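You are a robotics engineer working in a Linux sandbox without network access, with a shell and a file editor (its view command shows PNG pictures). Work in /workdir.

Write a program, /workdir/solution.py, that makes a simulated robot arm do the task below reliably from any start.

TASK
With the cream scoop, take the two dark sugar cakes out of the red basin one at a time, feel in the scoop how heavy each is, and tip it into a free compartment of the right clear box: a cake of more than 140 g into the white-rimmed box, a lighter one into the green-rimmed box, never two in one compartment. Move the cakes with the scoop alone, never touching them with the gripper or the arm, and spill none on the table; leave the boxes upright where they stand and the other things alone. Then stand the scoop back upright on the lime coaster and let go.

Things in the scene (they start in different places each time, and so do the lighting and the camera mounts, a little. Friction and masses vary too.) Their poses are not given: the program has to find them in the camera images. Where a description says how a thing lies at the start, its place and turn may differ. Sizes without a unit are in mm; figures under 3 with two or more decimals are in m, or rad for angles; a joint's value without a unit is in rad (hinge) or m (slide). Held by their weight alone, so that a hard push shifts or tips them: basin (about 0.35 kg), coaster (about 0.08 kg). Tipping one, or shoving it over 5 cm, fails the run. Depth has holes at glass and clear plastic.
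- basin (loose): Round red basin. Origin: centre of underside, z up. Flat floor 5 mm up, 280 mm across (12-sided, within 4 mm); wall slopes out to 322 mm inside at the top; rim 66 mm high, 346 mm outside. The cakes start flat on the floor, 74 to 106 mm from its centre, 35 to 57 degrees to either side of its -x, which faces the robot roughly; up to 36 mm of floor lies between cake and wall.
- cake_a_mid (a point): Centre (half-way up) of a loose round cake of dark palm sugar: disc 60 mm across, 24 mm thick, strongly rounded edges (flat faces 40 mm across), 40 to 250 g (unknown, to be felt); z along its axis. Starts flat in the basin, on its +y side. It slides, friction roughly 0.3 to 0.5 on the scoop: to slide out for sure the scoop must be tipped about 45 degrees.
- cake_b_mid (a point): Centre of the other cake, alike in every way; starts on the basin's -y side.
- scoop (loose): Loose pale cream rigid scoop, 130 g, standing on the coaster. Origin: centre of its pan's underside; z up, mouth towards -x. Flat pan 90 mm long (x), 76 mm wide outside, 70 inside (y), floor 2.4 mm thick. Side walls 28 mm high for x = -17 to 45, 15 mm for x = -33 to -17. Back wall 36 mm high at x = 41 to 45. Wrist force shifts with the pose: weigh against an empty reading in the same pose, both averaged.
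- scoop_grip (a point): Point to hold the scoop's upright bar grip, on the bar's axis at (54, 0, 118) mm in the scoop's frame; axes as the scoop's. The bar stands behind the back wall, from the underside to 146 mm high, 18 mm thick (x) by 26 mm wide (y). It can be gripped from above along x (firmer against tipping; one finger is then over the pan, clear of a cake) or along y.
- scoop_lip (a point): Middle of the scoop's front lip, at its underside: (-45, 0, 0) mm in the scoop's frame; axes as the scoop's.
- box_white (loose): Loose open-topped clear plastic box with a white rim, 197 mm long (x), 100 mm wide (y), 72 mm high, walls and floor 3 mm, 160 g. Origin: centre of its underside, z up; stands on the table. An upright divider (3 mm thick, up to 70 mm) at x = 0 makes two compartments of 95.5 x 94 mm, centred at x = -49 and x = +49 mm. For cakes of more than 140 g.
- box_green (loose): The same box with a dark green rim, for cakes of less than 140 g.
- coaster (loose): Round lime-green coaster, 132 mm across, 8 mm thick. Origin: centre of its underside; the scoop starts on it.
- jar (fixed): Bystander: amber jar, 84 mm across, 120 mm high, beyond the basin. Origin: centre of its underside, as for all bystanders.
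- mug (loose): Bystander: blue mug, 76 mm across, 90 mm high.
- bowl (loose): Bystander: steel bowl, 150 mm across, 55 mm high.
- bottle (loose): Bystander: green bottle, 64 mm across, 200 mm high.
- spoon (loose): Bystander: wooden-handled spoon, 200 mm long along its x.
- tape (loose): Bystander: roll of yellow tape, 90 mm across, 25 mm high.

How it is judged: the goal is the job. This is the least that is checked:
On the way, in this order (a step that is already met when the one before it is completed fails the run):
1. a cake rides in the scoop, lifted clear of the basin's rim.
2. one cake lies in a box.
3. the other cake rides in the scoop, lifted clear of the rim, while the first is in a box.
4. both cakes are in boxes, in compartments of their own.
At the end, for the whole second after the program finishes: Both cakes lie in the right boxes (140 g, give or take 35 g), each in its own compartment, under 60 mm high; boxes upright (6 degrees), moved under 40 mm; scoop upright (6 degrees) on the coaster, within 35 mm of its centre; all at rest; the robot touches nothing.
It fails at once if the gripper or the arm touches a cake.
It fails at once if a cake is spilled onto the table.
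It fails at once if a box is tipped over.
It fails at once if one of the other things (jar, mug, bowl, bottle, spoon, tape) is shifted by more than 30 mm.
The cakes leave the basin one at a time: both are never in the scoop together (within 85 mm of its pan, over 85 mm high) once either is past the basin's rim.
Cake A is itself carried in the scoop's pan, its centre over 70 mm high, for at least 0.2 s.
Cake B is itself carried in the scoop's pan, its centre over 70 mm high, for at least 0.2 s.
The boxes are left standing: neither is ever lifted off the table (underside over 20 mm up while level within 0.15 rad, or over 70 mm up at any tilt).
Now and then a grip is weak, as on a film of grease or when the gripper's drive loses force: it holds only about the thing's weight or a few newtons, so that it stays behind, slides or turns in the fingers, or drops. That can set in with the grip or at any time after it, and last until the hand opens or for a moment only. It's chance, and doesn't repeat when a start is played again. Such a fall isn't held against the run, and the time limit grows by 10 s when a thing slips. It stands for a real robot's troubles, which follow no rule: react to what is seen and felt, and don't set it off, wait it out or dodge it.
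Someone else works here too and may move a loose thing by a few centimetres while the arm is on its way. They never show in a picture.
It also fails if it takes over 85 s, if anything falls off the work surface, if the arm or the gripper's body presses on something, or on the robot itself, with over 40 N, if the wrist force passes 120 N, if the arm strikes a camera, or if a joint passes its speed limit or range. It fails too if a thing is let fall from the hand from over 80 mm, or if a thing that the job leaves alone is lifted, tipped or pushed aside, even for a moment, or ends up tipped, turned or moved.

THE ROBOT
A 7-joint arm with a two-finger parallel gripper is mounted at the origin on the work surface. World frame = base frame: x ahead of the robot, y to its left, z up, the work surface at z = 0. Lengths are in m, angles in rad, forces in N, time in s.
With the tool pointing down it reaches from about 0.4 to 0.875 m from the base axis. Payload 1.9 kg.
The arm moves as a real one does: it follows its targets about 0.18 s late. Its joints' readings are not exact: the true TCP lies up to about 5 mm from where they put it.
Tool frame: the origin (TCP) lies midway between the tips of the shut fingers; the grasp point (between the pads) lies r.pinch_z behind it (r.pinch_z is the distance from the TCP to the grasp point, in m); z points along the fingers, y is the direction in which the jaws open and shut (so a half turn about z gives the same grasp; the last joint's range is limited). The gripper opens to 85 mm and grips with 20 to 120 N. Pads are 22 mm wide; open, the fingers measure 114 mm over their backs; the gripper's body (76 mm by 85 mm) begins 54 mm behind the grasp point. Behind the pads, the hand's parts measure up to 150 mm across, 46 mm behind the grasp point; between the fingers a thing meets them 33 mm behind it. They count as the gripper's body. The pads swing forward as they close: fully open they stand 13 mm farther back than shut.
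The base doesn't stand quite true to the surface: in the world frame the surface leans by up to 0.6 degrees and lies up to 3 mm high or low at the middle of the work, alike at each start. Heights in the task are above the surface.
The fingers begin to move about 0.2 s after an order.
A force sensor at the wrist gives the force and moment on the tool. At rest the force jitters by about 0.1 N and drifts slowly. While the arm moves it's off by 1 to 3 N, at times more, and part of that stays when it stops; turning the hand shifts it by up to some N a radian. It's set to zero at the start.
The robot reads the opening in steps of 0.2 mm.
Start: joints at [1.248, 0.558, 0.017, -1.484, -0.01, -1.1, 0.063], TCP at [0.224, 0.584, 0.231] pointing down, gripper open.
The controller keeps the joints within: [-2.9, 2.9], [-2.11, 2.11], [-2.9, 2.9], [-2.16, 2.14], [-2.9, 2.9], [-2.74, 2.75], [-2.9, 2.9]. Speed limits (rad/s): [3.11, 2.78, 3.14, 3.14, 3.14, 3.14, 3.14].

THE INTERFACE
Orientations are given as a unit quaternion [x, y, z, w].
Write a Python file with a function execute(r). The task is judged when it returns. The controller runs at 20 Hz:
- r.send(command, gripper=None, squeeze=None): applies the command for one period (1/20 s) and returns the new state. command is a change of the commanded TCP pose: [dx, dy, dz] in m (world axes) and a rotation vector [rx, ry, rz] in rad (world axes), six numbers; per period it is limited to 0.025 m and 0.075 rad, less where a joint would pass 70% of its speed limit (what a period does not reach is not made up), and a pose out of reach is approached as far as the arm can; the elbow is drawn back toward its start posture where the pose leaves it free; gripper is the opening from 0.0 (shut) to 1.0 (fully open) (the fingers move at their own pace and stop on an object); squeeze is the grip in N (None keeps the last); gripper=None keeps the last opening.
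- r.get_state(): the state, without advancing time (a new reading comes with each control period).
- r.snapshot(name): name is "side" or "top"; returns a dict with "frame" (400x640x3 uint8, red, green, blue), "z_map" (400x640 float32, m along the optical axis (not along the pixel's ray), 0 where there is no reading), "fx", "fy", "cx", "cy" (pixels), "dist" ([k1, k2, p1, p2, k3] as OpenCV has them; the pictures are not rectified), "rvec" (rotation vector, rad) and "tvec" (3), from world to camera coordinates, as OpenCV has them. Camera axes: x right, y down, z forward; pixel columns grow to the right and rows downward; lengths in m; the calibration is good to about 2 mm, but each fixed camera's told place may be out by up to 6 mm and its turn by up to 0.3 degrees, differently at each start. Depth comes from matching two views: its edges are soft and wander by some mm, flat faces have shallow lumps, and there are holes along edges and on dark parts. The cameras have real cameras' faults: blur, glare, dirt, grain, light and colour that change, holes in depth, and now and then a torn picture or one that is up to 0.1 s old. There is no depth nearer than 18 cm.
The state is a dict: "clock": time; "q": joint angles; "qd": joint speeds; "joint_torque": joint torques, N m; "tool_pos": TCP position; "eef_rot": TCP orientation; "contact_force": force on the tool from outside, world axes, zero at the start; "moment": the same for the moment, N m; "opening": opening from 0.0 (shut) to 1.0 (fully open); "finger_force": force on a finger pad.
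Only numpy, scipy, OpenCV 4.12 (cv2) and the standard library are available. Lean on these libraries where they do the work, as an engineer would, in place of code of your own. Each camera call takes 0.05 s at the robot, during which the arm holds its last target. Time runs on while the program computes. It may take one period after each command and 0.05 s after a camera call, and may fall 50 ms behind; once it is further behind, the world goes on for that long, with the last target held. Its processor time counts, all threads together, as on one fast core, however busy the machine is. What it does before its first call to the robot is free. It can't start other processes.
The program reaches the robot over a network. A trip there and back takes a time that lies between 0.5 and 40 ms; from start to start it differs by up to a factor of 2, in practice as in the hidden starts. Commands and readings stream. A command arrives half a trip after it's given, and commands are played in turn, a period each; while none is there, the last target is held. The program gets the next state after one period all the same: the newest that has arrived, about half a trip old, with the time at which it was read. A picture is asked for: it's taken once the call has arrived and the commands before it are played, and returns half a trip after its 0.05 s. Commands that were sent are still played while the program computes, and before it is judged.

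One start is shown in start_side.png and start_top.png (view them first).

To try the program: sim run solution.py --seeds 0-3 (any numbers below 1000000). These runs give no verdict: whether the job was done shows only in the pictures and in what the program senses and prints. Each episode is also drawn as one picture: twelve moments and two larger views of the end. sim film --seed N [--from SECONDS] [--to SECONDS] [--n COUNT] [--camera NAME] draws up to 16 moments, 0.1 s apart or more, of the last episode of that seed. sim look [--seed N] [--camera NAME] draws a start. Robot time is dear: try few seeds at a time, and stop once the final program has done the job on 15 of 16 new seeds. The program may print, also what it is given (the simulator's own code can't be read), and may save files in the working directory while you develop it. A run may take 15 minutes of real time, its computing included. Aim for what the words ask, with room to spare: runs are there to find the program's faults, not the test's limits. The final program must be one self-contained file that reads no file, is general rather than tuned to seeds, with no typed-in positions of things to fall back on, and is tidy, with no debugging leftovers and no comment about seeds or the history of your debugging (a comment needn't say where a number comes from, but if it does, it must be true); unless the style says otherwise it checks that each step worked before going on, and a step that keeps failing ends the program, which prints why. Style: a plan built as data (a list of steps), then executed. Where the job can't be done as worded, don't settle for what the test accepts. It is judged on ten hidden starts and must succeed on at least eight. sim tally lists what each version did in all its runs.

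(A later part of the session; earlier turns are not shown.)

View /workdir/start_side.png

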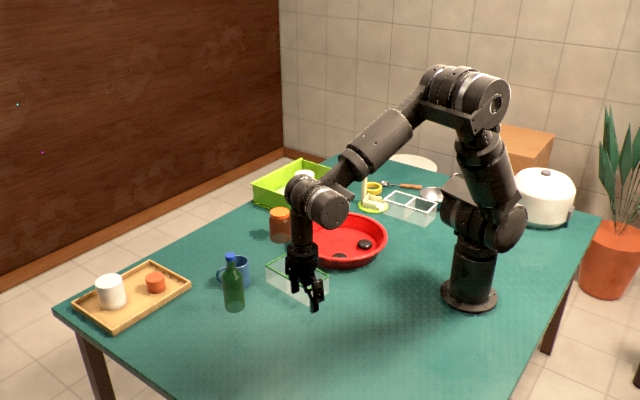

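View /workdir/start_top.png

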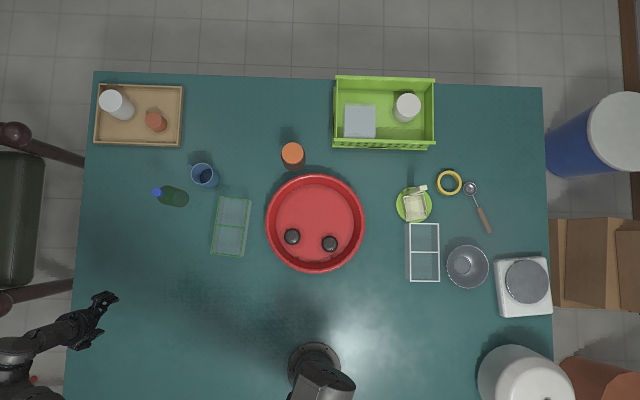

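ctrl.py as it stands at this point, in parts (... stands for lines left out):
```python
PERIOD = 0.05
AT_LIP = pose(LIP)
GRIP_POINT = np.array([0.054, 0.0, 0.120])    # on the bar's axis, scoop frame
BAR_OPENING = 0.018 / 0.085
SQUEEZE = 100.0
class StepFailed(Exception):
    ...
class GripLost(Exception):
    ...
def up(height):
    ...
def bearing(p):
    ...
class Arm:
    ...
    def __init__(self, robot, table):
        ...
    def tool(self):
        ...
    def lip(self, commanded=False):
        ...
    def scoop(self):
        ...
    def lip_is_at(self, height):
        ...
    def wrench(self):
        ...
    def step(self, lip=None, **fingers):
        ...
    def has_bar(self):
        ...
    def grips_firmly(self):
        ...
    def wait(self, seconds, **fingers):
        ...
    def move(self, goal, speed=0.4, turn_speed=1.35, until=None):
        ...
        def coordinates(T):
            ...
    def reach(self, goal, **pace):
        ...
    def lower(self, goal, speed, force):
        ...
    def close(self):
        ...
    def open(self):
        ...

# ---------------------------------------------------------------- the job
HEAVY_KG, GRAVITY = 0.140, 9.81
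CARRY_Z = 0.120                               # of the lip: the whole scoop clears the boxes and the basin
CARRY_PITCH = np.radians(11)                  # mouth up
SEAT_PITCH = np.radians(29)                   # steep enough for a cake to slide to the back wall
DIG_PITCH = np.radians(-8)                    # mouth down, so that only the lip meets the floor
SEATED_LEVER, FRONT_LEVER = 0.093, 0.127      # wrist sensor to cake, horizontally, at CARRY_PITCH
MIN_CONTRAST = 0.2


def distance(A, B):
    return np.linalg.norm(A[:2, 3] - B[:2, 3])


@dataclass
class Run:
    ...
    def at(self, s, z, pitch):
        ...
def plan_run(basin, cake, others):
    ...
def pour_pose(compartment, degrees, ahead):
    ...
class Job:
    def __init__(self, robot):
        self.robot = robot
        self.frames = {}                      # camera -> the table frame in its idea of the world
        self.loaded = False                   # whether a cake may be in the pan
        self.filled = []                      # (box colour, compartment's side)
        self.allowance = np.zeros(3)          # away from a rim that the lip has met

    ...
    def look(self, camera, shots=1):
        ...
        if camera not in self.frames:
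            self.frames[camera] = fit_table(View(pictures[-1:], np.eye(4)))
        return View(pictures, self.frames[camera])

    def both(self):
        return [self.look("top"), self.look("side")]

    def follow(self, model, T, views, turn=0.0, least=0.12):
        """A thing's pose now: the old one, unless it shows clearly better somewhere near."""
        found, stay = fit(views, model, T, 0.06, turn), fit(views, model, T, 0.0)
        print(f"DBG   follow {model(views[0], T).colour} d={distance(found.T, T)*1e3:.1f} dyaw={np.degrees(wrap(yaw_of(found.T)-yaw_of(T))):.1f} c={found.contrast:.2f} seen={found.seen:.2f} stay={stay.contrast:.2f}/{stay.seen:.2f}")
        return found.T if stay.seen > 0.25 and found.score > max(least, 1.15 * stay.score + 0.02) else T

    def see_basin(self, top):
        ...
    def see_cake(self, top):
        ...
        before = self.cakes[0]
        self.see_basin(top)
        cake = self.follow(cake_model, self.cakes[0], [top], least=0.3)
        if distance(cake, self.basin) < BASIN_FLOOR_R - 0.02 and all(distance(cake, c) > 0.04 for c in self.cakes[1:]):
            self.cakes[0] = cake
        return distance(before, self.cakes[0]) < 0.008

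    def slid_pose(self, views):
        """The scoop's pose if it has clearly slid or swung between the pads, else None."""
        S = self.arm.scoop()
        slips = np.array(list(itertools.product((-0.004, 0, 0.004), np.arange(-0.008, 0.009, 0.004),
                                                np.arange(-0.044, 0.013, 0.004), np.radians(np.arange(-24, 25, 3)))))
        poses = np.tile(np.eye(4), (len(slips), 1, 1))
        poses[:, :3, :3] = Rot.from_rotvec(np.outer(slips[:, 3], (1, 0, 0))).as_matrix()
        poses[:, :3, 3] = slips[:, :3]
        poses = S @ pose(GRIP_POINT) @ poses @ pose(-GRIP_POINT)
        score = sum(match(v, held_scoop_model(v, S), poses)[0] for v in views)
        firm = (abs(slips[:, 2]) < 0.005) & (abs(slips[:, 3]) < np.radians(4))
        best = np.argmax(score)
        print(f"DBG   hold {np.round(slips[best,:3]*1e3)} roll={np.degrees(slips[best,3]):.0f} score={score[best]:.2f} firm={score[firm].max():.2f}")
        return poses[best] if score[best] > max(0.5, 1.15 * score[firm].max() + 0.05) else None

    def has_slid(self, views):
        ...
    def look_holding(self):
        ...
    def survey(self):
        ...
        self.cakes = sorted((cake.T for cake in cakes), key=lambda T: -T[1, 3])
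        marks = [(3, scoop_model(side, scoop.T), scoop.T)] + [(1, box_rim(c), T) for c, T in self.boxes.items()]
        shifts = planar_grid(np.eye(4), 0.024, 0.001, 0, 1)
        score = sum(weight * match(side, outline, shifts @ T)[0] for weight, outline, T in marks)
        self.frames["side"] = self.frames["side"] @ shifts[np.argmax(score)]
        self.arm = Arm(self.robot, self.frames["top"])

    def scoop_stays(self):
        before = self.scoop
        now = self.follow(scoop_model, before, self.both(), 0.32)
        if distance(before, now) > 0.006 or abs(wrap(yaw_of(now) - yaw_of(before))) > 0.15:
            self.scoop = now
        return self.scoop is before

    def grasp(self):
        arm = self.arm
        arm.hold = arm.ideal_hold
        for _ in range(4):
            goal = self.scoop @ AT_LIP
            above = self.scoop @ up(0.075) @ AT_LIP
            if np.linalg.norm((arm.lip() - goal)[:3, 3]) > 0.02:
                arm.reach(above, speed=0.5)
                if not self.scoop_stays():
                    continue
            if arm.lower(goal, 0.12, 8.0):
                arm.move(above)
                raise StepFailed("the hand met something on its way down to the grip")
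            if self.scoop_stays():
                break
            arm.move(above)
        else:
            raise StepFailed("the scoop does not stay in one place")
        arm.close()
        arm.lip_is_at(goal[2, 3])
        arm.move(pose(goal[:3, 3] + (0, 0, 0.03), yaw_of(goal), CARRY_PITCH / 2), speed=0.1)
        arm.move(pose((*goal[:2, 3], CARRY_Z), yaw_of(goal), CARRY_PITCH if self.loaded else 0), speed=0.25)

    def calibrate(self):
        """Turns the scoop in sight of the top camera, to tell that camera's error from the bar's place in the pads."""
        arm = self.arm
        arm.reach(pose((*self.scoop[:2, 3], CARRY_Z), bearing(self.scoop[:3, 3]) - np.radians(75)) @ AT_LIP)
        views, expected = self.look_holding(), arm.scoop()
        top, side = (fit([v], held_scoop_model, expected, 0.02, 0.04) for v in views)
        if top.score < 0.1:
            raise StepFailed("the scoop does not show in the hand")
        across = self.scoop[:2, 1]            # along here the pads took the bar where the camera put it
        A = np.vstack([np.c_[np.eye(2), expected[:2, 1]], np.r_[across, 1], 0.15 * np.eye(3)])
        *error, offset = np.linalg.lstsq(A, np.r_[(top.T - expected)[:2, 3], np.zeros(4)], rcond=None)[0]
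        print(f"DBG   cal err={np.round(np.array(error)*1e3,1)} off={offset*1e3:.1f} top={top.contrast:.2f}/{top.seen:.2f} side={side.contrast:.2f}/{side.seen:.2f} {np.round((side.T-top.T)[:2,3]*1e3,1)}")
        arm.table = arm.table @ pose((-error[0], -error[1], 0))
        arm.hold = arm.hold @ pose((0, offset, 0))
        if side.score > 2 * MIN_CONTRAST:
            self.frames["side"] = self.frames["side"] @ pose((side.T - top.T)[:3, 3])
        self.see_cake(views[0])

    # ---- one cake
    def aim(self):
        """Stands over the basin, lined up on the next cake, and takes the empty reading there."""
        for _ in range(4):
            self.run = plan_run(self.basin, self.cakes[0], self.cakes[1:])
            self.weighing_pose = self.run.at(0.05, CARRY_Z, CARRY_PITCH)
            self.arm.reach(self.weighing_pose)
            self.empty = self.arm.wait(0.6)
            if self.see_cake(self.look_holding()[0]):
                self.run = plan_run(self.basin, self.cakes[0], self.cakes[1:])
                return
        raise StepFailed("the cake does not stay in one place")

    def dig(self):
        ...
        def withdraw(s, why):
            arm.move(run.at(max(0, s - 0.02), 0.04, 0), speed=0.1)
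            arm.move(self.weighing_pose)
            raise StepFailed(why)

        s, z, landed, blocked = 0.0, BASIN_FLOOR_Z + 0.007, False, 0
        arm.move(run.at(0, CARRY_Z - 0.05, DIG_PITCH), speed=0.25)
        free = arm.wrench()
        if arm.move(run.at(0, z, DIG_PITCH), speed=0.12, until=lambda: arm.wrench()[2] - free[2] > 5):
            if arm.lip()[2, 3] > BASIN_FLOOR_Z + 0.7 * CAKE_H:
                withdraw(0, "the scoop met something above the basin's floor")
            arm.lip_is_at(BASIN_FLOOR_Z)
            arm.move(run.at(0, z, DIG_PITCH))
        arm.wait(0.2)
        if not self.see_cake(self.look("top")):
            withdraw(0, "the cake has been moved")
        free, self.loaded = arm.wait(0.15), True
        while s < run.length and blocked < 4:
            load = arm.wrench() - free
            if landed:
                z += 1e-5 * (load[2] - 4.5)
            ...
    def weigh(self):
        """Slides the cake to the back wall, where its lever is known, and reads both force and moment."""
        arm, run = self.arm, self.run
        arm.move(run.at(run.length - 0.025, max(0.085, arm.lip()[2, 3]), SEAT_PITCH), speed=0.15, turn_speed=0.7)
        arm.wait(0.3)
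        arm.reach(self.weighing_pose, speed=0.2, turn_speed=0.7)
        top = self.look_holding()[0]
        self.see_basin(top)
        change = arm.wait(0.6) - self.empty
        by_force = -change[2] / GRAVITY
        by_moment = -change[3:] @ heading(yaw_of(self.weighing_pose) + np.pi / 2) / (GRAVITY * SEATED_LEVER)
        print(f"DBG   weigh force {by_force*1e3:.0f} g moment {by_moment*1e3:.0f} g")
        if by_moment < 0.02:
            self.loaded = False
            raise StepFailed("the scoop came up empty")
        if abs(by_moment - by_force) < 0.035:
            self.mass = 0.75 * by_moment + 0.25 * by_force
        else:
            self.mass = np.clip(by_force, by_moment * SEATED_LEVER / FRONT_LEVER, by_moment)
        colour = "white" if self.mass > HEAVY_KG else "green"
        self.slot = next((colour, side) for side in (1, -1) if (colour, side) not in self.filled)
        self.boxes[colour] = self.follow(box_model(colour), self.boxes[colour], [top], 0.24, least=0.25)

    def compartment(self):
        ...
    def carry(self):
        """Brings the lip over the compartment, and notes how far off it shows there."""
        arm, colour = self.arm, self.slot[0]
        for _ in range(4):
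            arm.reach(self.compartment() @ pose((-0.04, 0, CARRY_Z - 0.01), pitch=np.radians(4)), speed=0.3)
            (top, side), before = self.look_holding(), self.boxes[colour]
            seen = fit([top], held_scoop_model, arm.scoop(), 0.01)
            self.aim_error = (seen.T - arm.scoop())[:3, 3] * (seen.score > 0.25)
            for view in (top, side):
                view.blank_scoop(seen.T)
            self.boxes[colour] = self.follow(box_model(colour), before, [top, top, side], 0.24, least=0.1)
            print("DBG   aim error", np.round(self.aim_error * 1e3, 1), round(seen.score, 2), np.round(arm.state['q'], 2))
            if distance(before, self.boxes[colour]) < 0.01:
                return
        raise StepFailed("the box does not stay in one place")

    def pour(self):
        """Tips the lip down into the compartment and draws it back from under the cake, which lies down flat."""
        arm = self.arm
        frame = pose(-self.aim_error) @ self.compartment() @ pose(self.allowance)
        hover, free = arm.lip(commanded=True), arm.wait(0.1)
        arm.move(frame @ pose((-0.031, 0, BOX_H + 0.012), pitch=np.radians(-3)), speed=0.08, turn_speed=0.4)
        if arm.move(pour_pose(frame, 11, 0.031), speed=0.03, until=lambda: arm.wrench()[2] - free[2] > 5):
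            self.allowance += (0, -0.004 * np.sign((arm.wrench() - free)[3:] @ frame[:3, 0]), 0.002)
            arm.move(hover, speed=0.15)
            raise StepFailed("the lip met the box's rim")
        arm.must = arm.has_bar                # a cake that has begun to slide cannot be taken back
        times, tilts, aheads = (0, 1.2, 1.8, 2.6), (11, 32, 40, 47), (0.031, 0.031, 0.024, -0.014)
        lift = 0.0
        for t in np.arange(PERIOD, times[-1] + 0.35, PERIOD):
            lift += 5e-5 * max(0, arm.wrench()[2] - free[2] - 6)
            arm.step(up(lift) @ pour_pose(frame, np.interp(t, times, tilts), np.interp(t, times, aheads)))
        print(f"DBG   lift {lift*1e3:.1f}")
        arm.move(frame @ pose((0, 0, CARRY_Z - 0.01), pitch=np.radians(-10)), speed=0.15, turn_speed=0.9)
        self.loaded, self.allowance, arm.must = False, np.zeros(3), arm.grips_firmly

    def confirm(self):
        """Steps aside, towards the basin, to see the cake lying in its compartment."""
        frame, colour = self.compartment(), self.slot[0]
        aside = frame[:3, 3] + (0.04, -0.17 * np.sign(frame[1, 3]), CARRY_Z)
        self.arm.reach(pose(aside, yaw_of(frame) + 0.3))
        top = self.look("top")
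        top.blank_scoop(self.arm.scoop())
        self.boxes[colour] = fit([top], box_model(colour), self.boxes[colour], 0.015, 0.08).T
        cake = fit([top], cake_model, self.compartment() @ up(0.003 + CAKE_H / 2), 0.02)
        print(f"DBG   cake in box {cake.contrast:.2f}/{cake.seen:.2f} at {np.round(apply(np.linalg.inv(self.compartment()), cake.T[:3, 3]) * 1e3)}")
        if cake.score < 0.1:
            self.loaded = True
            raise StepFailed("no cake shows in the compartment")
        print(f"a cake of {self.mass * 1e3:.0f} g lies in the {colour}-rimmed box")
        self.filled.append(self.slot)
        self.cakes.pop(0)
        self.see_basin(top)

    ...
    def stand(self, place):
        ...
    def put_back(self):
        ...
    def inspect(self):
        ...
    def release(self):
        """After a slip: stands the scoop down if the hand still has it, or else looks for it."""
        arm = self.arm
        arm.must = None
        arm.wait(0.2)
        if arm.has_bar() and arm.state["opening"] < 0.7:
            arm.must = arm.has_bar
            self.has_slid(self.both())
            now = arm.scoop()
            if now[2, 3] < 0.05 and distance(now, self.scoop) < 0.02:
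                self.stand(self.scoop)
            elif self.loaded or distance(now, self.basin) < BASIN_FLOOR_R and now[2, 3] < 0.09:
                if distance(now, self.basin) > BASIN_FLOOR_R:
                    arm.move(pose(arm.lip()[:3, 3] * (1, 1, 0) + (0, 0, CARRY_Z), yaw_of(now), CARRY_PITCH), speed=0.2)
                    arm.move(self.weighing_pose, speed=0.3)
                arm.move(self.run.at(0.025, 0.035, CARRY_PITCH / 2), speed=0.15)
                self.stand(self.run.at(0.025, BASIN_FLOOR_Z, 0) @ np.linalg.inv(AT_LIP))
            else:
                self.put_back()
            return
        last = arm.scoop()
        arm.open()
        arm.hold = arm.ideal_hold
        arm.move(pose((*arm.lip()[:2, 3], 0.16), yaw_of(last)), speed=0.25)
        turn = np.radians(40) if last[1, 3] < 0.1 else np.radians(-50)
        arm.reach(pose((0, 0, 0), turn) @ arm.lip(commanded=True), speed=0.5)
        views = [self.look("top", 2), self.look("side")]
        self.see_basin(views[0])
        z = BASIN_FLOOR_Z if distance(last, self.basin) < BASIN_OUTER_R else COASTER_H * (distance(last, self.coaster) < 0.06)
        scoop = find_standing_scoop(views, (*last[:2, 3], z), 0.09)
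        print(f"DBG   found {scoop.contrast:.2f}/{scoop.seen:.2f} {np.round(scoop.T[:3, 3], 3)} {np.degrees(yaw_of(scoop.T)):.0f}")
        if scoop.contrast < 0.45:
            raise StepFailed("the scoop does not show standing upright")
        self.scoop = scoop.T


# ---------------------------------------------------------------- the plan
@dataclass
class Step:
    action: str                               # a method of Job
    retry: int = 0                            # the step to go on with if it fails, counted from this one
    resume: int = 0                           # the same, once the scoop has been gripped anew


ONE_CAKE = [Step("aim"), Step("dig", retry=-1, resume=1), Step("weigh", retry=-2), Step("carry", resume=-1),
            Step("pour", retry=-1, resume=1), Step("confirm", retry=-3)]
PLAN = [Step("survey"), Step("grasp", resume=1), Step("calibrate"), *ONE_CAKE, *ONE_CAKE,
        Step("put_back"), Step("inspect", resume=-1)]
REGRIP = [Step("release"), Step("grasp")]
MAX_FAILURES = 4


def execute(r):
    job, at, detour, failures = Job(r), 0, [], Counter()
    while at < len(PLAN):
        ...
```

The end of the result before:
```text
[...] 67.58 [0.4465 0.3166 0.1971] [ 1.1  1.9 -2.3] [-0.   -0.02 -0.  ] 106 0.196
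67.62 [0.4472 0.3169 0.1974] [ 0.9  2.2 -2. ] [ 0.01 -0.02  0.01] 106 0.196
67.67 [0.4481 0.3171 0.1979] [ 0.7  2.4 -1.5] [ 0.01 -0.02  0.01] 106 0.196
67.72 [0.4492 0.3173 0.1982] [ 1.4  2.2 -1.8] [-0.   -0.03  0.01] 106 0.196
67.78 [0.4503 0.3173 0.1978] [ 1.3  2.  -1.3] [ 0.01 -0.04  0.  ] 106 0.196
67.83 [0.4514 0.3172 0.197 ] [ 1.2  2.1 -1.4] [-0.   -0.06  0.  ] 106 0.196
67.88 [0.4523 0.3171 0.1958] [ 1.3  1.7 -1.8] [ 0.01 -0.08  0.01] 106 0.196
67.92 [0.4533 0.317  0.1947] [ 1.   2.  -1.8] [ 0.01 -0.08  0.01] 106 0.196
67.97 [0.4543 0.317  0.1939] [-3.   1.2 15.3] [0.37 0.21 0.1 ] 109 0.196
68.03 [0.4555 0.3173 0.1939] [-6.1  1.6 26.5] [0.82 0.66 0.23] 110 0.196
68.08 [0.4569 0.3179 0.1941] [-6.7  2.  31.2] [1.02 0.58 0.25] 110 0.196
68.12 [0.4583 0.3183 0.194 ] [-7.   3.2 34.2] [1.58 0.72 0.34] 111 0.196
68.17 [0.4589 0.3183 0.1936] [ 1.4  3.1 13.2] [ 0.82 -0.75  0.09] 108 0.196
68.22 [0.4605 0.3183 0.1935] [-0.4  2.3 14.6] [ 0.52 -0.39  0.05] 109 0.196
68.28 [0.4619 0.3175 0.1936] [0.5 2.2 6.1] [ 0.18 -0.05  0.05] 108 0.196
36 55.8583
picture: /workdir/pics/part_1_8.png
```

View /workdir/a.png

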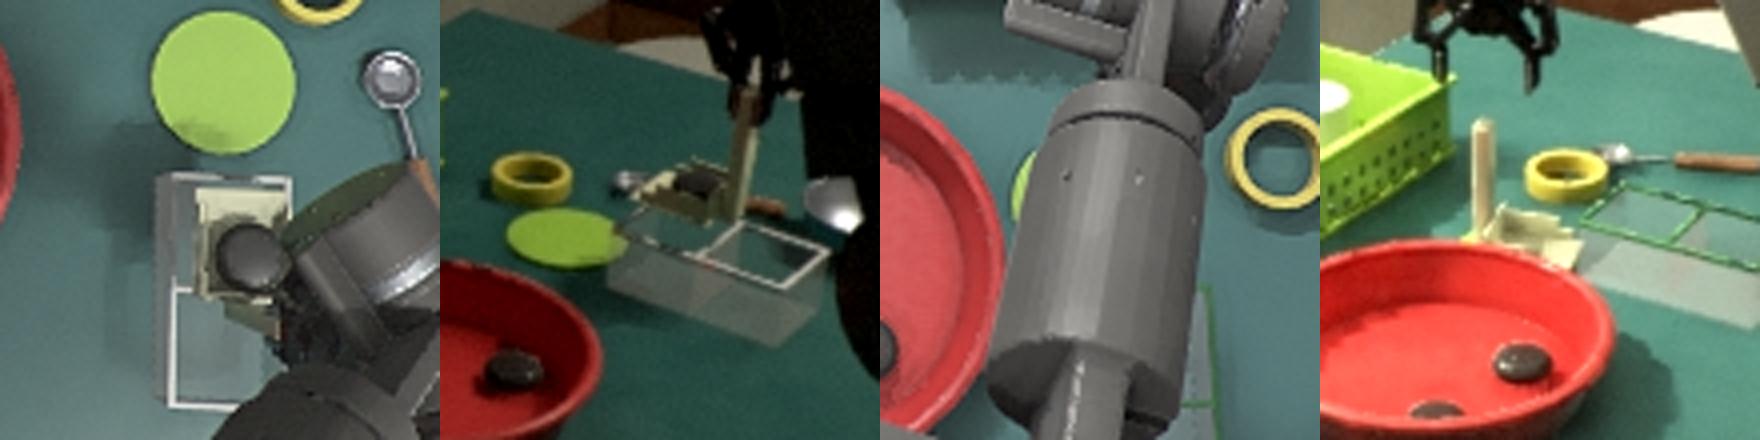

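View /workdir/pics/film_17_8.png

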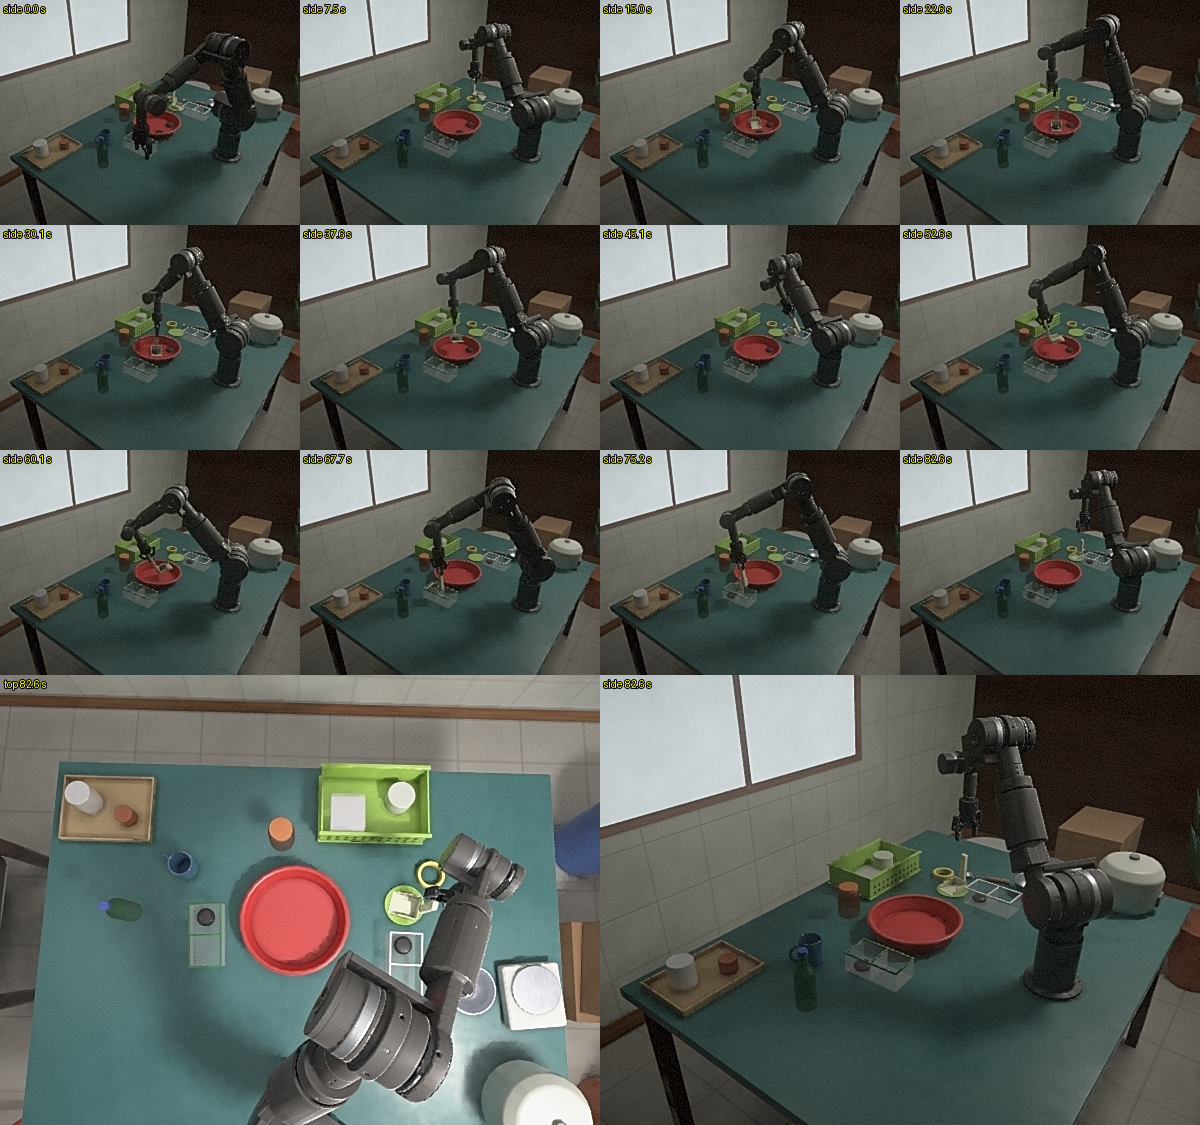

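```bash
cd /workdir; sim film --seed 8 --from 62 --to 68 --n 4 --camera top; sim film --seed 8 --from 65.6 --to 65.7 --n 1 --camera top; python3 -c "
import cv2,glob
for f in sorted(glob.glob('pics/part*_8.png')): print(f,cv2.imread(f).shape)"
```

View /workdir/pics/part_2_8.png

```text
picture: /workdir/pics/part_2_8.png
picture: /workdir/pics/part_3_8.png
pics/part_1_8.png (900, 1200, 3)
pics/part_2_8.png (900, 1200, 3)
pics/part_3_8.png (450, 1200, 3)
```

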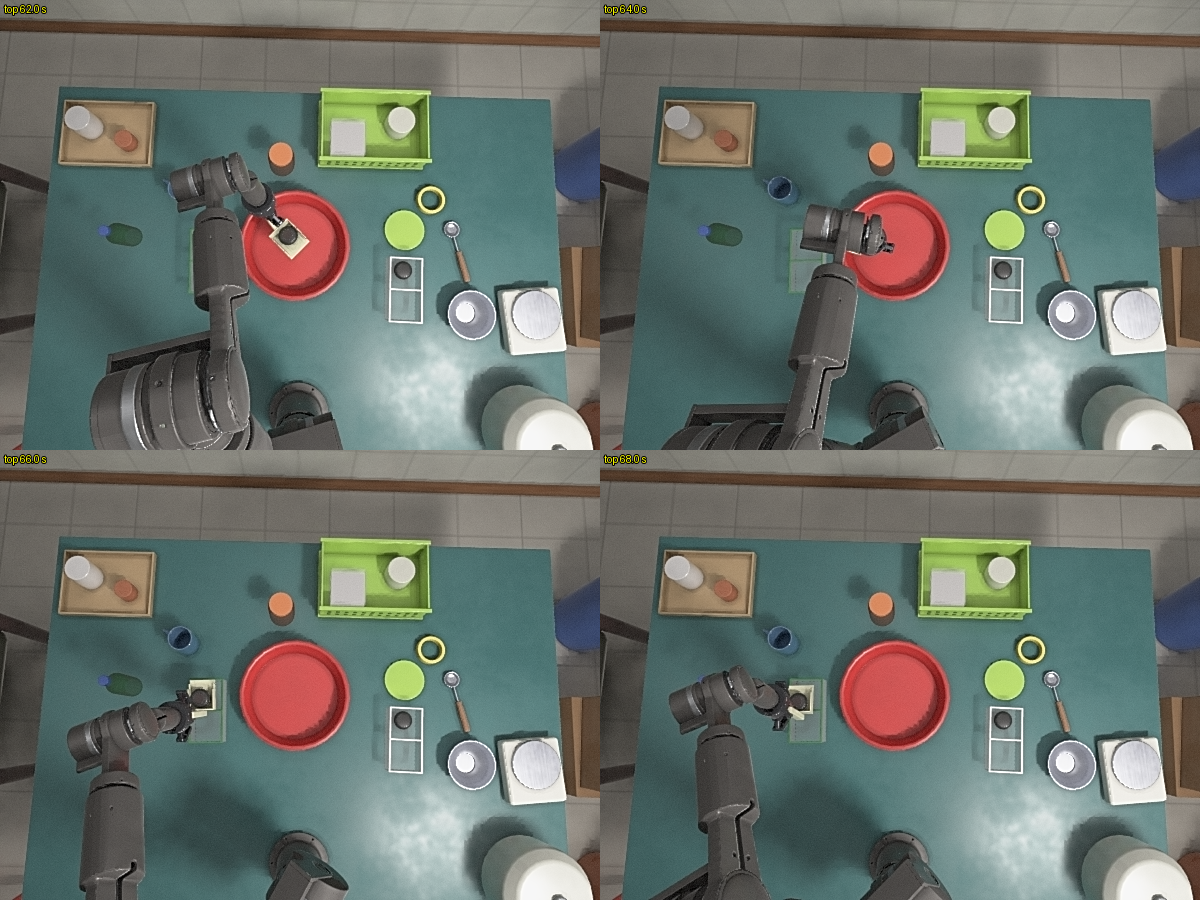

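```bash
cd /workdir; rm data/r21764367.pkl data/r21774888.pkl data/r21786508.pkl; python3 - <<'E'
s=open('ctrl.py').read()
def rep(a,b,n=1):
    global s
    assert s.count(a)==n,(a,s.count(a))
    s=s.replace(a,b)
def between(a,b,new):
    global s
    i=s.index(a);j=s.index(b,i); s=s[:i]+new+s[j:]
rep("0.093, 0.127","0.097, 0.130")
rep("0.75 * by_moment + 0.25 * by_force","0.7 * by_moment + 0.3 * by_force")
rep("(load[2] - 4.5)","(load[2] - 5.5)")
rep("        self.filled = [] ","        self.dropped_at = None                # where the scoop left the hand\n        self.filled = [] ")
rep("turn=0.0, least=0.12):","turn=0.0, least=0.12, gain=1.15):")
rep("max(least, 1.15 * stay.score + 0.02)","max(least, gain * stay.score + 0.02)")
between("    def scoop_stays","        arm.close()",'''    def grasp(self):
        """Looks at the scoop from beside it, where the arm does not cover it, then takes the bar and lifts."""
        arm = self.arm
        arm.hold = arm.ideal_hold
        above = lambda: self.scoop @ up(0.075) @ AT_LIP
        for _ in range(3):
            if np.linalg.norm((arm.lip() - self.scoop @ AT_LIP)[:3, 3]) > 0.02:
                arm.reach(pose(0.07 * heading(bearing(self.scoop[:3, 3]) - np.pi / 2)) @ above(), speed=0.49)
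                top, side = self.both()
                self.scoop = self.follow(scoop_model, self.scoop, [top, top, side], 0.32, gain=1.3)
                arm.move(above())
            if arm.lower(self.scoop @ AT_LIP, 0.12, 8.0):
                arm.move(above())
                raise StepFailed("the hand met something on its way down to the grip")
            before, self.scoop = self.scoop, self.follow(scoop_model, self.scoop, self.both(), 0.32, gain=1.5)
            if distance(before, self.scoop) < 0.016:
                break
            arm.move(up(0.075) @ arm.lip(commanded=True))
        else:
            raise StepFailed("the scoop does not stay in one place")
        goal = self.scoop @ AT_LIP
        arm.move(goal, speed=0.08)
''')
rep('''        for _ in range(4):
            self.run = plan_run''','''        self.arm.must = self.arm.grips_firmly
        for _ in range(4):
            self.run = plan_run''')
rep("        self.see_cake(views[0])\n","        self.see_cake(views[0])\n        self.see_boxes(views[0])\n")
rep('''        self.boxes[colour] = self.follow(box_model(colour), self.boxes[colour], [top], 0.24, least=0.25)
''','''        self.see_boxes(top)
''')
rep('''    def slid_pose(''','''    def see_boxes(self, top):
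        top.blank_scoop(self.arm.scoop())
        for colour, box in self.boxes.items():
            self.boxes[colour] = self.follow(box_model(colour), box, [top], 0.24, least=0.3)

    def slid_pose(''')
between("            seen = fit([top], held_scoop_model","    def confirm(",'''            seen = fit([top], held_scoop_model, arm.scoop(), 0.01)
            for view in (top, side):
                view.blank_scoop(seen.T)
            box = self.follow(box_model(colour), before, [top, top, side], 0.24, least=0.1, gain=1.5)
            print("DBG   aim error", np.round((seen.T - arm.scoop())[:3, 3] * 1e3, 1), round(seen.score, 2), np.round(arm.state['q'], 2))
            if distance(before, box) < 0.015 and abs(wrap(yaw_of(box) - yaw_of(before))) < 0.08:
                error = np.clip((seen.T - arm.scoop())[:3, 3], (-0.005, -0.01, 0), (0.002, 0.01, 0))
                self.pour_frame = pose(-error * (seen.score > 0.25)) @ self.compartment() @ pose(self.allowance)
                return
            self.boxes[colour] = box
        raise StepFailed("the box does not stay in one place")

    def enter(self):
        """Dips the lip below the rim, at a slope on which the cake still stays put."""
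        arm, frame = self.arm, self.pour_frame
        hover, self.unpressed = arm.lip(commanded=True), arm.wait(0.1)
        load = lambda: arm.wrench() - self.unpressed
        arm.move(frame @ pose((-POUR_AHEAD[0], 0, BOX_H + 0.011), pitch=np.radians(-3)), speed=0.08, turn_speed=0.4)
        if arm.move(pour_pose(frame, POUR_TILT[0], POUR_AHEAD[0]), speed=0.028, until=lambda: load()[2] > 5):
            self.allowance += (0, -0.006 * np.sign(load()[3:] @ frame[:3, 0]), 0.002)
            arm.target = arm.tool()
            arm.move(hover, speed=0.15)
            raise StepFailed("the lip met the box's rim")

    def pour(self):
        """Lets the cake slide to the far wall, then draws the lip back from under it, so that it lies down flat."""
        arm, frame, lift = self.arm, self.pour_frame, 0.0
        arm.must = arm.has_bar                # a cake that has begun to slide cannot be taken back
        for t in np.arange(PERIOD, POUR_TIME[-1] + 0.35, PERIOD):
            lift += 5e-5 * max(0, arm.wrench()[2] - self.unpressed[2] - 6)
            arm.step(up(lift) @ pour_pose(frame, np.interp(t, POUR_TIME, POUR_TILT), np.interp(t, POUR_TIME, POUR_AHEAD)))
        print(f"DBG   lift {lift*1e3:.1f}")
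        self.loaded, self.allowance = False, np.zeros(3)
        arm.move(frame @ pose((0, 0, CARRY_Z - 0.01), pitch=np.radians(-10)), speed=0.15, turn_speed=0.9)

''')
rep("MIN_CONTRAST = 0.2\n","""POUR_TIME = (0.0, 1.2, 1.8, 2.6)
POUR_TILT = (11, 32, 40, 47)                  # degrees, mouth down
POUR_AHEAD = (0.031, 0.031, 0.024, -0.014)    # the lip, ahead of the compartment's centre
MIN_CONTRAST = 0.2
""")
between('''        """After a slip: stands''',"# ---------------------------------------------------------------- the plan",'''        """After a slip: stands the scoop down, if the hand still has it, and opens the hand."""
        arm = self.arm
        arm.must = None
        arm.wait(0.2)
        if not arm.has_bar() or arm.state["opening"] > 0.7:
            self.dropped_at = arm.scoop()
            arm.open()
            arm.hold = arm.ideal_hold
            arm.move(pose((*arm.lip()[:2, 3], 0.16), yaw_of(self.dropped_at)), speed=0.25)
            return
        arm.must = arm.has_bar
        self.has_slid(self.both())
        now = arm.scoop()
        over_basin = distance(now, self.basin) < BASIN_FLOOR_R
        if now[2, 3] < 0.05 and distance(now, self.scoop) < 0.02 and not over_basin:
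            self.stand(self.scoop)
        elif self.run and (self.loaded or over_basin and now[2, 3] < 0.09):
            if not over_basin:
                arm.move(pose((*arm.lip()[:2, 3], CARRY_Z), yaw_of(now), CARRY_PITCH), speed=0.2)
            if now[2, 3] > 0.05 or not over_basin:
                arm.move(self.run.at(0.025, CARRY_Z, CARRY_PITCH), speed=0.3)
            arm.move(self.run.at(0.025, max(0.03, min(0.06, arm.lip()[2, 3])), CARRY_PITCH / 2), speed=0.15)
            self.stand(self.run.at(0.025, BASIN_FLOOR_Z, 0) @ np.linalg.inv(AT_LIP))
        else:
            self.put_back()

    def find_scoop(self):
        """After a drop: swings the arm out of the way and looks for the scoop, and for the cakes."""
        arm, last = self.arm, self.dropped_at
        if last is None:
            return
        here, there = bearing(arm.lip()[:3, 3]), bearing(last[:3, 3])
        away = max(there + 0.7, 0.25) if there < 0.25 and here < there + 0.3 else min(there - 0.7, -0.6)
        arm.reach(pose(yaw=away - here) @ arm.lip(commanded=True), speed=0.49)
        views = [self.look("top", 3), self.look("side")]
        self.see_basin(views[0])
        scoop = find_standing_scoop(views, (*last[:2, 3], BASIN_FLOOR_Z), 0.09)
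        print(f"DBG   found {scoop.contrast:.2f}/{scoop.seen:.2f} {np.round(scoop.T[:3, 3], 3)} {np.degrees(yaw_of(scoop.T)):.0f}")
        if scoop.contrast < 0.45:
            raise StepFailed("the scoop does not show standing upright")
        self.scoop, self.dropped_at = scoop.T, None
        if distance(scoop.T, self.basin) > BASIN_OUTER_R:
            self.scoop[2, 3] = COASTER_H if distance(scoop.T, self.coaster) < COASTER_R else 0.0
        cakes = [cake.T for cake in find_cakes(views[0], self.basin) if cake.score > 0.4]
        if cakes and len(cakes) == len(self.cakes):
            self.cakes = sorted(cakes, key=lambda T: -distance(T, self.cakes[-1]))


''')
rep("        self.loaded = False                   #","        self.run = None                       # the way to the cake in hand\n        self.loaded = False                   #")
rep('''Step("pour", retry=-1, resume=1), Step("confirm", retry=-3)]''','''Step("enter", retry=-1, resume=-2), Step("pour", resume=1), Step("confirm", retry=-4)]''')
rep('''REGRIP = [Step("release"), Step("grasp")]''','''REGRIP = [Step("release"), Step("find_scoop"), Step("grasp")]''')
open('ctrl.py','w').write(s)
E
cat > wrap.py <<'E'


import pickle as _pk, builtins as _b, time as _t
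_inner = execute
_CTX=[]; _look=Job.look
def _lk(self,c,shots=1):
    v=_look(self,c,shots)
    _CTX.append(dict(cam=c,t=self.robot.get_state()['clock'],shot=self.robot.last_shot,frame=self.frames[c],step=self.robot.step))
    if hasattr(self,'arm'): _CTX[-1].update(scoop=self.arm.scoop(),boxes=dict(self.boxes),slot=getattr(self,'slot',None),stand=self.scoop,basin=self.basin)
    return v
Job.look=_lk
class _R:
    def __init__(s, r): s.r=r; s.pinch_z=r.pinch_z; s.log=[]; s.txt=[]; s.step=''
    def get_state(s): return s.r.get_state()
    def send(s,*a,**k):
        st=s.r.send(*a,**k); s.log.append(st); return st
    def snapshot(s,n):
        s.last_shot=s.r.snapshot(n); return s.last_shot
def execute(r):
    w=_R(r); _CTX.clear(); n=f'data/r{int(_t.time()*1000)%100000000}'; _b.print(n)
    def pr(*a):
        t=' '.join(map(str,a)); w.txt.append(t)
        if t.startswith('DBG') and t[4].isdigit(): w.step=t[4:]
        if not t.startswith('TRC'): _b.print(t.replace('DBG ',''))
    globals()['print']=pr
    try: _inner(w)
    finally:
        _pk.dump((w.log,w.txt),open(n+'.log','wb'))
        for i in range(0,len(_CTX),25): _pk.dump(_CTX[i:i+25],open(f'{n}.c{i//25}','wb'))
E
cat percept.py ctrl.py wrap.py > dev.py; df -h . | tail -1; sim run dev.py --seeds 8-11 | tee out.txt | grep -v "follow red"; sim tally | tail -2
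```

```text
/dev/vda        252G  2.9G   79G   4% /
seed 8: ran (67.5 s, 2.06 s of it while the program computed)
  peaks (forces smoothed over 0.04 s; joint_speed as a share of its limit): {'wrist_N': 33.92, 'joint_speed': 0.57}
  printed:
    data/r18068982
    0.0 survey
    {'basin': ([0.522, 0.026], 0, 0.76), 'coaster': ([0.574, -0.336], 0, 0.48), 'scoop': ([0.559, -0.339], 1, 0.77), 'green box': ([0.462, 0.293], 2, 0.78), 'white box': ([0.391, -0.321], -1, 0.88), 0: ([0.458, 0.078], 0, 0.88), 1: ([0.463, -0.053], 0, 0.61)}
    0.7 grasp
      follow cream d=1.6 dyaw=-0.1 c=0.66 seen=1.00 stay=0.66/1.00
      follow cream d=5.4 dyaw=1.3 c=0.63 seen=0.73 stay=0.58/0.71
    8.2 calibrate
      hold [ 0. -4.  4.] roll=0 score=1.54 firm=1.54
      cal err=[-3.6 -0.4] off=0.2 top=0.78/0.87 side=0.90/1.00 [ 3.  -4.5]
      follow dark d=0.0 dyaw=0.0 c=0.89 seen=1.00 stay=0.89/1.00
      follow green d=0.0 dyaw=0.0 c=0.74 seen=1.00 stay=0.74/1.00
      follow white d=0.7 dyaw=0.5 c=0.83 seen=0.45 stay=0.79/0.47
    10.6 aim
      hold [0. 0. 0.] roll=0 score=1.06 firm=1.06
      follow dark d=0.0 dyaw=0.0 c=0.88 seen=1.00 stay=0.88/1.00
    12.9 dig
      follow dark d=85.6 dyaw=0.0 c=0.60 seen=0.15 stay=0.00/0.00
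      floor 4.2 at 38
    18.6 weigh
      hold [0. 0. 0.] roll=0 score=0.99 firm=0.99
      weigh force 257 g moment 247 g
      follow green d=0.0 dyaw=0.0 c=0.77 seen=1.00 stay=0.77/1.00
      follow white d=0.0 dyaw=0.0 c=0.88 seen=1.00 stay=0.88/1.00
    21.6 carry
      hold [ 4. -8.  0.] roll=3 score=0.77 firm=0.77
      follow white d=2.9 dyaw=-1.3 c=0.34 seen=0.53 stay=0.19/0.51
      aim error [12.5 -3.5  0. ] 0.45 [-0.33  0.46 -0.47 -1.81  0.33 -0.89  0.63]
    24.4 enter
    26.3 pour
      lift 4.9
    30.3 confirm
      cake in box 0.70/1.00 at [-12.   3.  15.]
    a cake of 250 g lies in the white-rimmed box
    31.4 aim
      hold [-4. -4. -4.] roll=0 score=1.49 firm=1.49
      follow dark d=2.0 dyaw=0.0 c=0.62 seen=1.00 stay=0.59/1.00
    35.7 dig
      follow dark d=2.0 dyaw=0.0 c=0.63 seen=1.00 stay=0.60/1.00
      floor 3.9 at 40
    41.4 weigh
      hold [-4.  4. -4.] roll=-3 score=1.35 firm=1.35
      weigh force 60 g moment 76 g
      follow green d=6.3 dyaw=0.5 c=0.73 seen=0.26 stay=0.78/0.16
      follow white d=1.0 dyaw=0.0 c=0.88 seen=1.00 stay=0.88/1.00
    44.3 carry
      hold [-4.  4. -8.] roll=3 score=1.21 firm=1.21
      follow green d=15.1 dyaw=0.9 c=0.43 seen=0.50 stay=0.22/0.42
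      aim error [  1.5 -12.    0. ] 0.84 [ 1.1   0.61 -0.65 -1.68  0.4  -0.93  1.86]
      hold [-4.  4. -8.] roll=3 score=1.25 firm=1.23
      follow green d=0.5 dyaw=-0.9 c=0.51 seen=0.44 stay=0.50/0.44
      aim error [  2.  -12.5   0. ] 0.83 [ 1.07  0.58 -0.55 -1.68  0.31 -0.91  1.93]
    49.2 enter
    enter: the lip met the box's rim
    51.3 carry
      hold [-4.  4. -8.] roll=3 score=1.30 firm=1.23
      follow green d=0.5 dyaw=-0.5 c=0.50 seen=0.45 stay=0.49/0.45
      aim error [  1.5 -12.    0. ] 0.86 [ 0.86  0.46 -0.23 -1.76  0.07 -0.87  2.14]
    52.9 enter
    54.7 pour
      lift 0.0
    58.7 confirm
      cake in box 0.80/0.60 at [-10. -10.  15.]
    a cake of 72 g lies in the green-rimmed box
    59.9 put_back
      hold [0. 0. 0.] roll=0 score=1.63 firm=1.63
      follow lime d=2.5 dyaw=0.0 c=0.77 seen=0.60 stay=0.73/0.58
    64.9 inspect
      follow lime d=2.5 dyaw=0.0 c=0.65 seen=1.00 stay=0.61/1.00
      final 0.75/1.00 off 2
    the scoop stands on the coaster
seed 9: ran (20.23 s, 0.67 s of it while the program computed)
  peaks (forces smoothed over 0.04 s; joint_speed as a share of its limit): {'wrist_N': 1.96, 'joint_speed': 0.7}
  printed:
    data/r18069275
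    0.0 survey
    {'basin': ([0.6, 0.007], 0, 0.7), 'coaster': ([0.852, -0.358], 0, 0.37), 'scoop': ([0.851, -0.375], 94, 0.35), 'green box': ([0.403, 0.376], 3, 0.48), 'white box': ([0.389, -0.363], 4, 0.69), 0: ([0.545, -0.077], 0, 0.84), 1: ([0.525, 0.064], 0, 0.74)}
    0.7 grasp
    grasp: the arm does not reach its goal
    6.4 grasp
      follow cream d=80.0 dyaw=-0.7 c=0.15 seen=0.97 stay=0.03/0.73
      follow cream d=40.5 dyaw=-7.9 c=0.33 seen=0.60 stay=0.14/0.69
    grasp: the arm does not reach its goal
    13.5 grasp
    grasp: the arm does not reach its goal
    16.2 grasp
    grasp: the arm does not reach its goal
    giving up, because 'grasp' keeps failing
seed 10: ran (60.91 s, 1.66 s of it while the program computed)
  peaks (forces smoothed over 0.04 s; joint_speed as a share of its limit): {'wrist_N': 20.73, 'joint_speed': 0.41}
  printed:
    data/r18069183
    0.0 survey
    {'basin': ([0.518, -0.046], 0, 0.79), 'coaster': ([0.614, -0.288], 0, 0.49), 'scoop': ([0.601, -0.296], 3, 0.9), 'green box': ([0.414, -0.325], 6, 0.72), 'white box': ([0.416, 0.326], 6, 0.79), 0: ([0.443, -0.087], 0, 0.9), 1: ([0.469, 0.024], 0, 0.89)}
    0.7 grasp
      follow cream d=1.1 dyaw=-0.5 c=0.80 seen=1.00 stay=0.80/1.00
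      follow cream d=28.8 dyaw=20.1 c=0.66 seen=0.50 stay=0.59/0.50
    8.2 calibrate
      hold [ 0. -8.  0.] roll=0 score=1.29 firm=1.29
      cal err=[-4.3  2.9] off=-3.1 top=0.83/0.50 side=0.89/1.00 [ 1.  -2.5]
      follow dark d=1.1 dyaw=0.0 c=0.85 seen=0.46 stay=0.88/0.42
      follow green d=1.8 dyaw=1.4 c=0.66 seen=0.23 stay=0.64/0.21
      follow white d=0.5 dyaw=-0.5 c=0.81 seen=1.00 stay=0.81/1.00
    10.4 aim
      hold [0. 0. 0.] roll=0 score=1.39 firm=1.39
      follow dark d=0.0 dyaw=0.0 c=0.88 seen=1.00 stay=0.88/1.00
    12.5 dig
      follow dark d=3.2 dyaw=0.0 c=0.75 seen=0.25 stay=0.89/0.17
      floor 3.3 at 42
    18.2 weigh
      hold [0. 0. 0.] roll=0 score=1.34 firm=1.34
      weigh force 115 g moment 114 g
      follow green d=0.0 dyaw=-0.5 c=0.68 seen=1.00 stay=0.68/1.00
      follow white d=0.5 dyaw=-0.5 c=0.80 seen=1.00 stay=0.80/1.00
    21.2 carry
      hold [ 0. -4.  0.] roll=3 score=1.04 firm=1.04
      follow green d=2.2 dyaw=0.0 c=0.44 seen=0.58 stay=0.37/0.55
      aim error [-2.5 -1.   0. ] 0.54 [-0.39  0.51 -0.4  -1.76  0.32 -0.89  0.53]
    23.6 enter
    25.5 pour
      lift 0.0
    29.5 confirm
      cake in box 0.81/0.52 at [-10.   8.  15.]
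    a cake of 114 g lies in the green-rimmed box
    30.7 aim
      hold [-4.  0. -4.] roll=-3 score=1.27 firm=1.27
      follow dark d=1.5 dyaw=0.0 c=0.91 seen=1.00 stay=0.90/1.00
    34.5 dig
      follow dark d=1.8 dyaw=0.0 c=0.89 seen=1.00 stay=0.86/1.00
      floor 4.3 at 38
    40.2 weigh
      hold [-4. -4.  0.] roll=3 score=1.64 firm=1.64
      weigh force 78 g moment 76 g
      follow green d=1.6 dyaw=0.5 c=0.71 seen=1.00 stay=0.64/1.00
      follow white d=0.5 dyaw=-0.5 c=0.78 seen=1.00 stay=0.78/1.00
    43.1 carry
      hold [ 0. -4. -4.] roll=3 score=1.09 firm=1.09
      follow green d=2.5 dyaw=0.0 c=0.48 seen=0.74 stay=0.38/0.74
      aim error [-2.5 -2.5  0. ] 0.62 [-0.38  0.5  -0.59 -1.85  0.45 -0.88  0.27]
    46.7 enter
    48.6 pour
      lift 0.0
    52.6 confirm
      cake in box 0.89/0.81 at [-11.  -7.  15.]
    a cake of 76 g lies in the green-rimmed box
    53.7 put_back
      hold [ 4.  0. -4.] roll=0 score=1.67 firm=1.67
      follow lime d=3.5 dyaw=0.0 c=0.74 seen=0.58 stay=0.75/0.56
    58.4 inspect
      follow lime d=1.1 dyaw=0.0 c=0.64 seen=0.96 stay=0.63/0.96
      final 0.76/0.90 off 3
    the scoop stands on the coaster
seed 11: ran (3.89 s, 1.08 s of it while the program computed)
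  peaks (forces smoothed over 0.04 s; joint_speed as a share of its limit): {'wrist_N': 0.12, 'joint_speed': 0.0}
  printed:
    data/r18069123
    0.0 survey
    {'basin': ([0.564, 0.01], 0, 0.53), 'coaster': ([0.873, -0.355], 0, 0.15), 'scoop': ([0.92, -0.329], 89, 0.49), 'green box': ([0.439, 0.291], 7, 0.59), 'white box': ([0.396, -0.303], 4, 0.57), 0: ([0.496, 0.071], 0, 0.69), 1: ([0.521, -0.067], 0, 0.64)}
    survey: cannot make out the coaster
    0.6 survey
    {'basin': ([0.564, 0.01], 0, 0.53), 'coaster': ([0.873, -0.359], 0, 0.18), 'scoop': ([0.92, -0.329], 89, 0.5), 'green box': ([0.439, 0.291], 7, 0.62), 'white box': ([0.397, -0.303], 4, 0.65), 0: ([0.496, 0.072], 0, 0.75), 1: ([0.521, -0.067], 0, 0.67)}
    survey: cannot make out the coaster
    1.3 survey
    {'basin': ([0.564, 0.01], 0, 0.56), 'coaster': ([0.876, -0.356], 0, 0.2), 'scoop': ([0.922, -0.329], 91, 0.5), 'green box': ([0.439, 0.291], 7, 0.63), 'white box': ([0.397, -0.303], 4, 0.65), 0: ([0.496, 0.072], 0, 0.76), 1: ([0.521, -0.067], 0, 0.69)}
    survey: cannot make out the coaster
    1.9 survey
    {'basin': ([0.564, 0.01], 0, 0.54), 'coaster': ([0.876, -0.35], 0, 0.19), 'scoop': ([0.92, -0.329], 89, 0.46), 'green box': ([0.439, 0.291], 7, 0.59), 'white box': ([0.397, -0.303], 4, 0.46), 0: ([0.497, 0.072], 0, 0.75), 1: ([0.521, -0.067], 0, 0.69)}
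    survey: cannot make out the coaster
    giving up, because 'survey' keeps failing
seed 8 drawn, picture: /workdir/pics/film_21_8.png
seed 9 drawn, picture: /workdir/pics/film_21_9.png
seed 10 drawn, picture: /workdir/pics/film_21_10.png
4 run
version 9, dev.py: 4 runs, on seeds 8-11; peak wrist force 34 N, highest fall 5 mm, largest shift of a thing to be left alone 13 mm
The program as it stands hasn't run.
```

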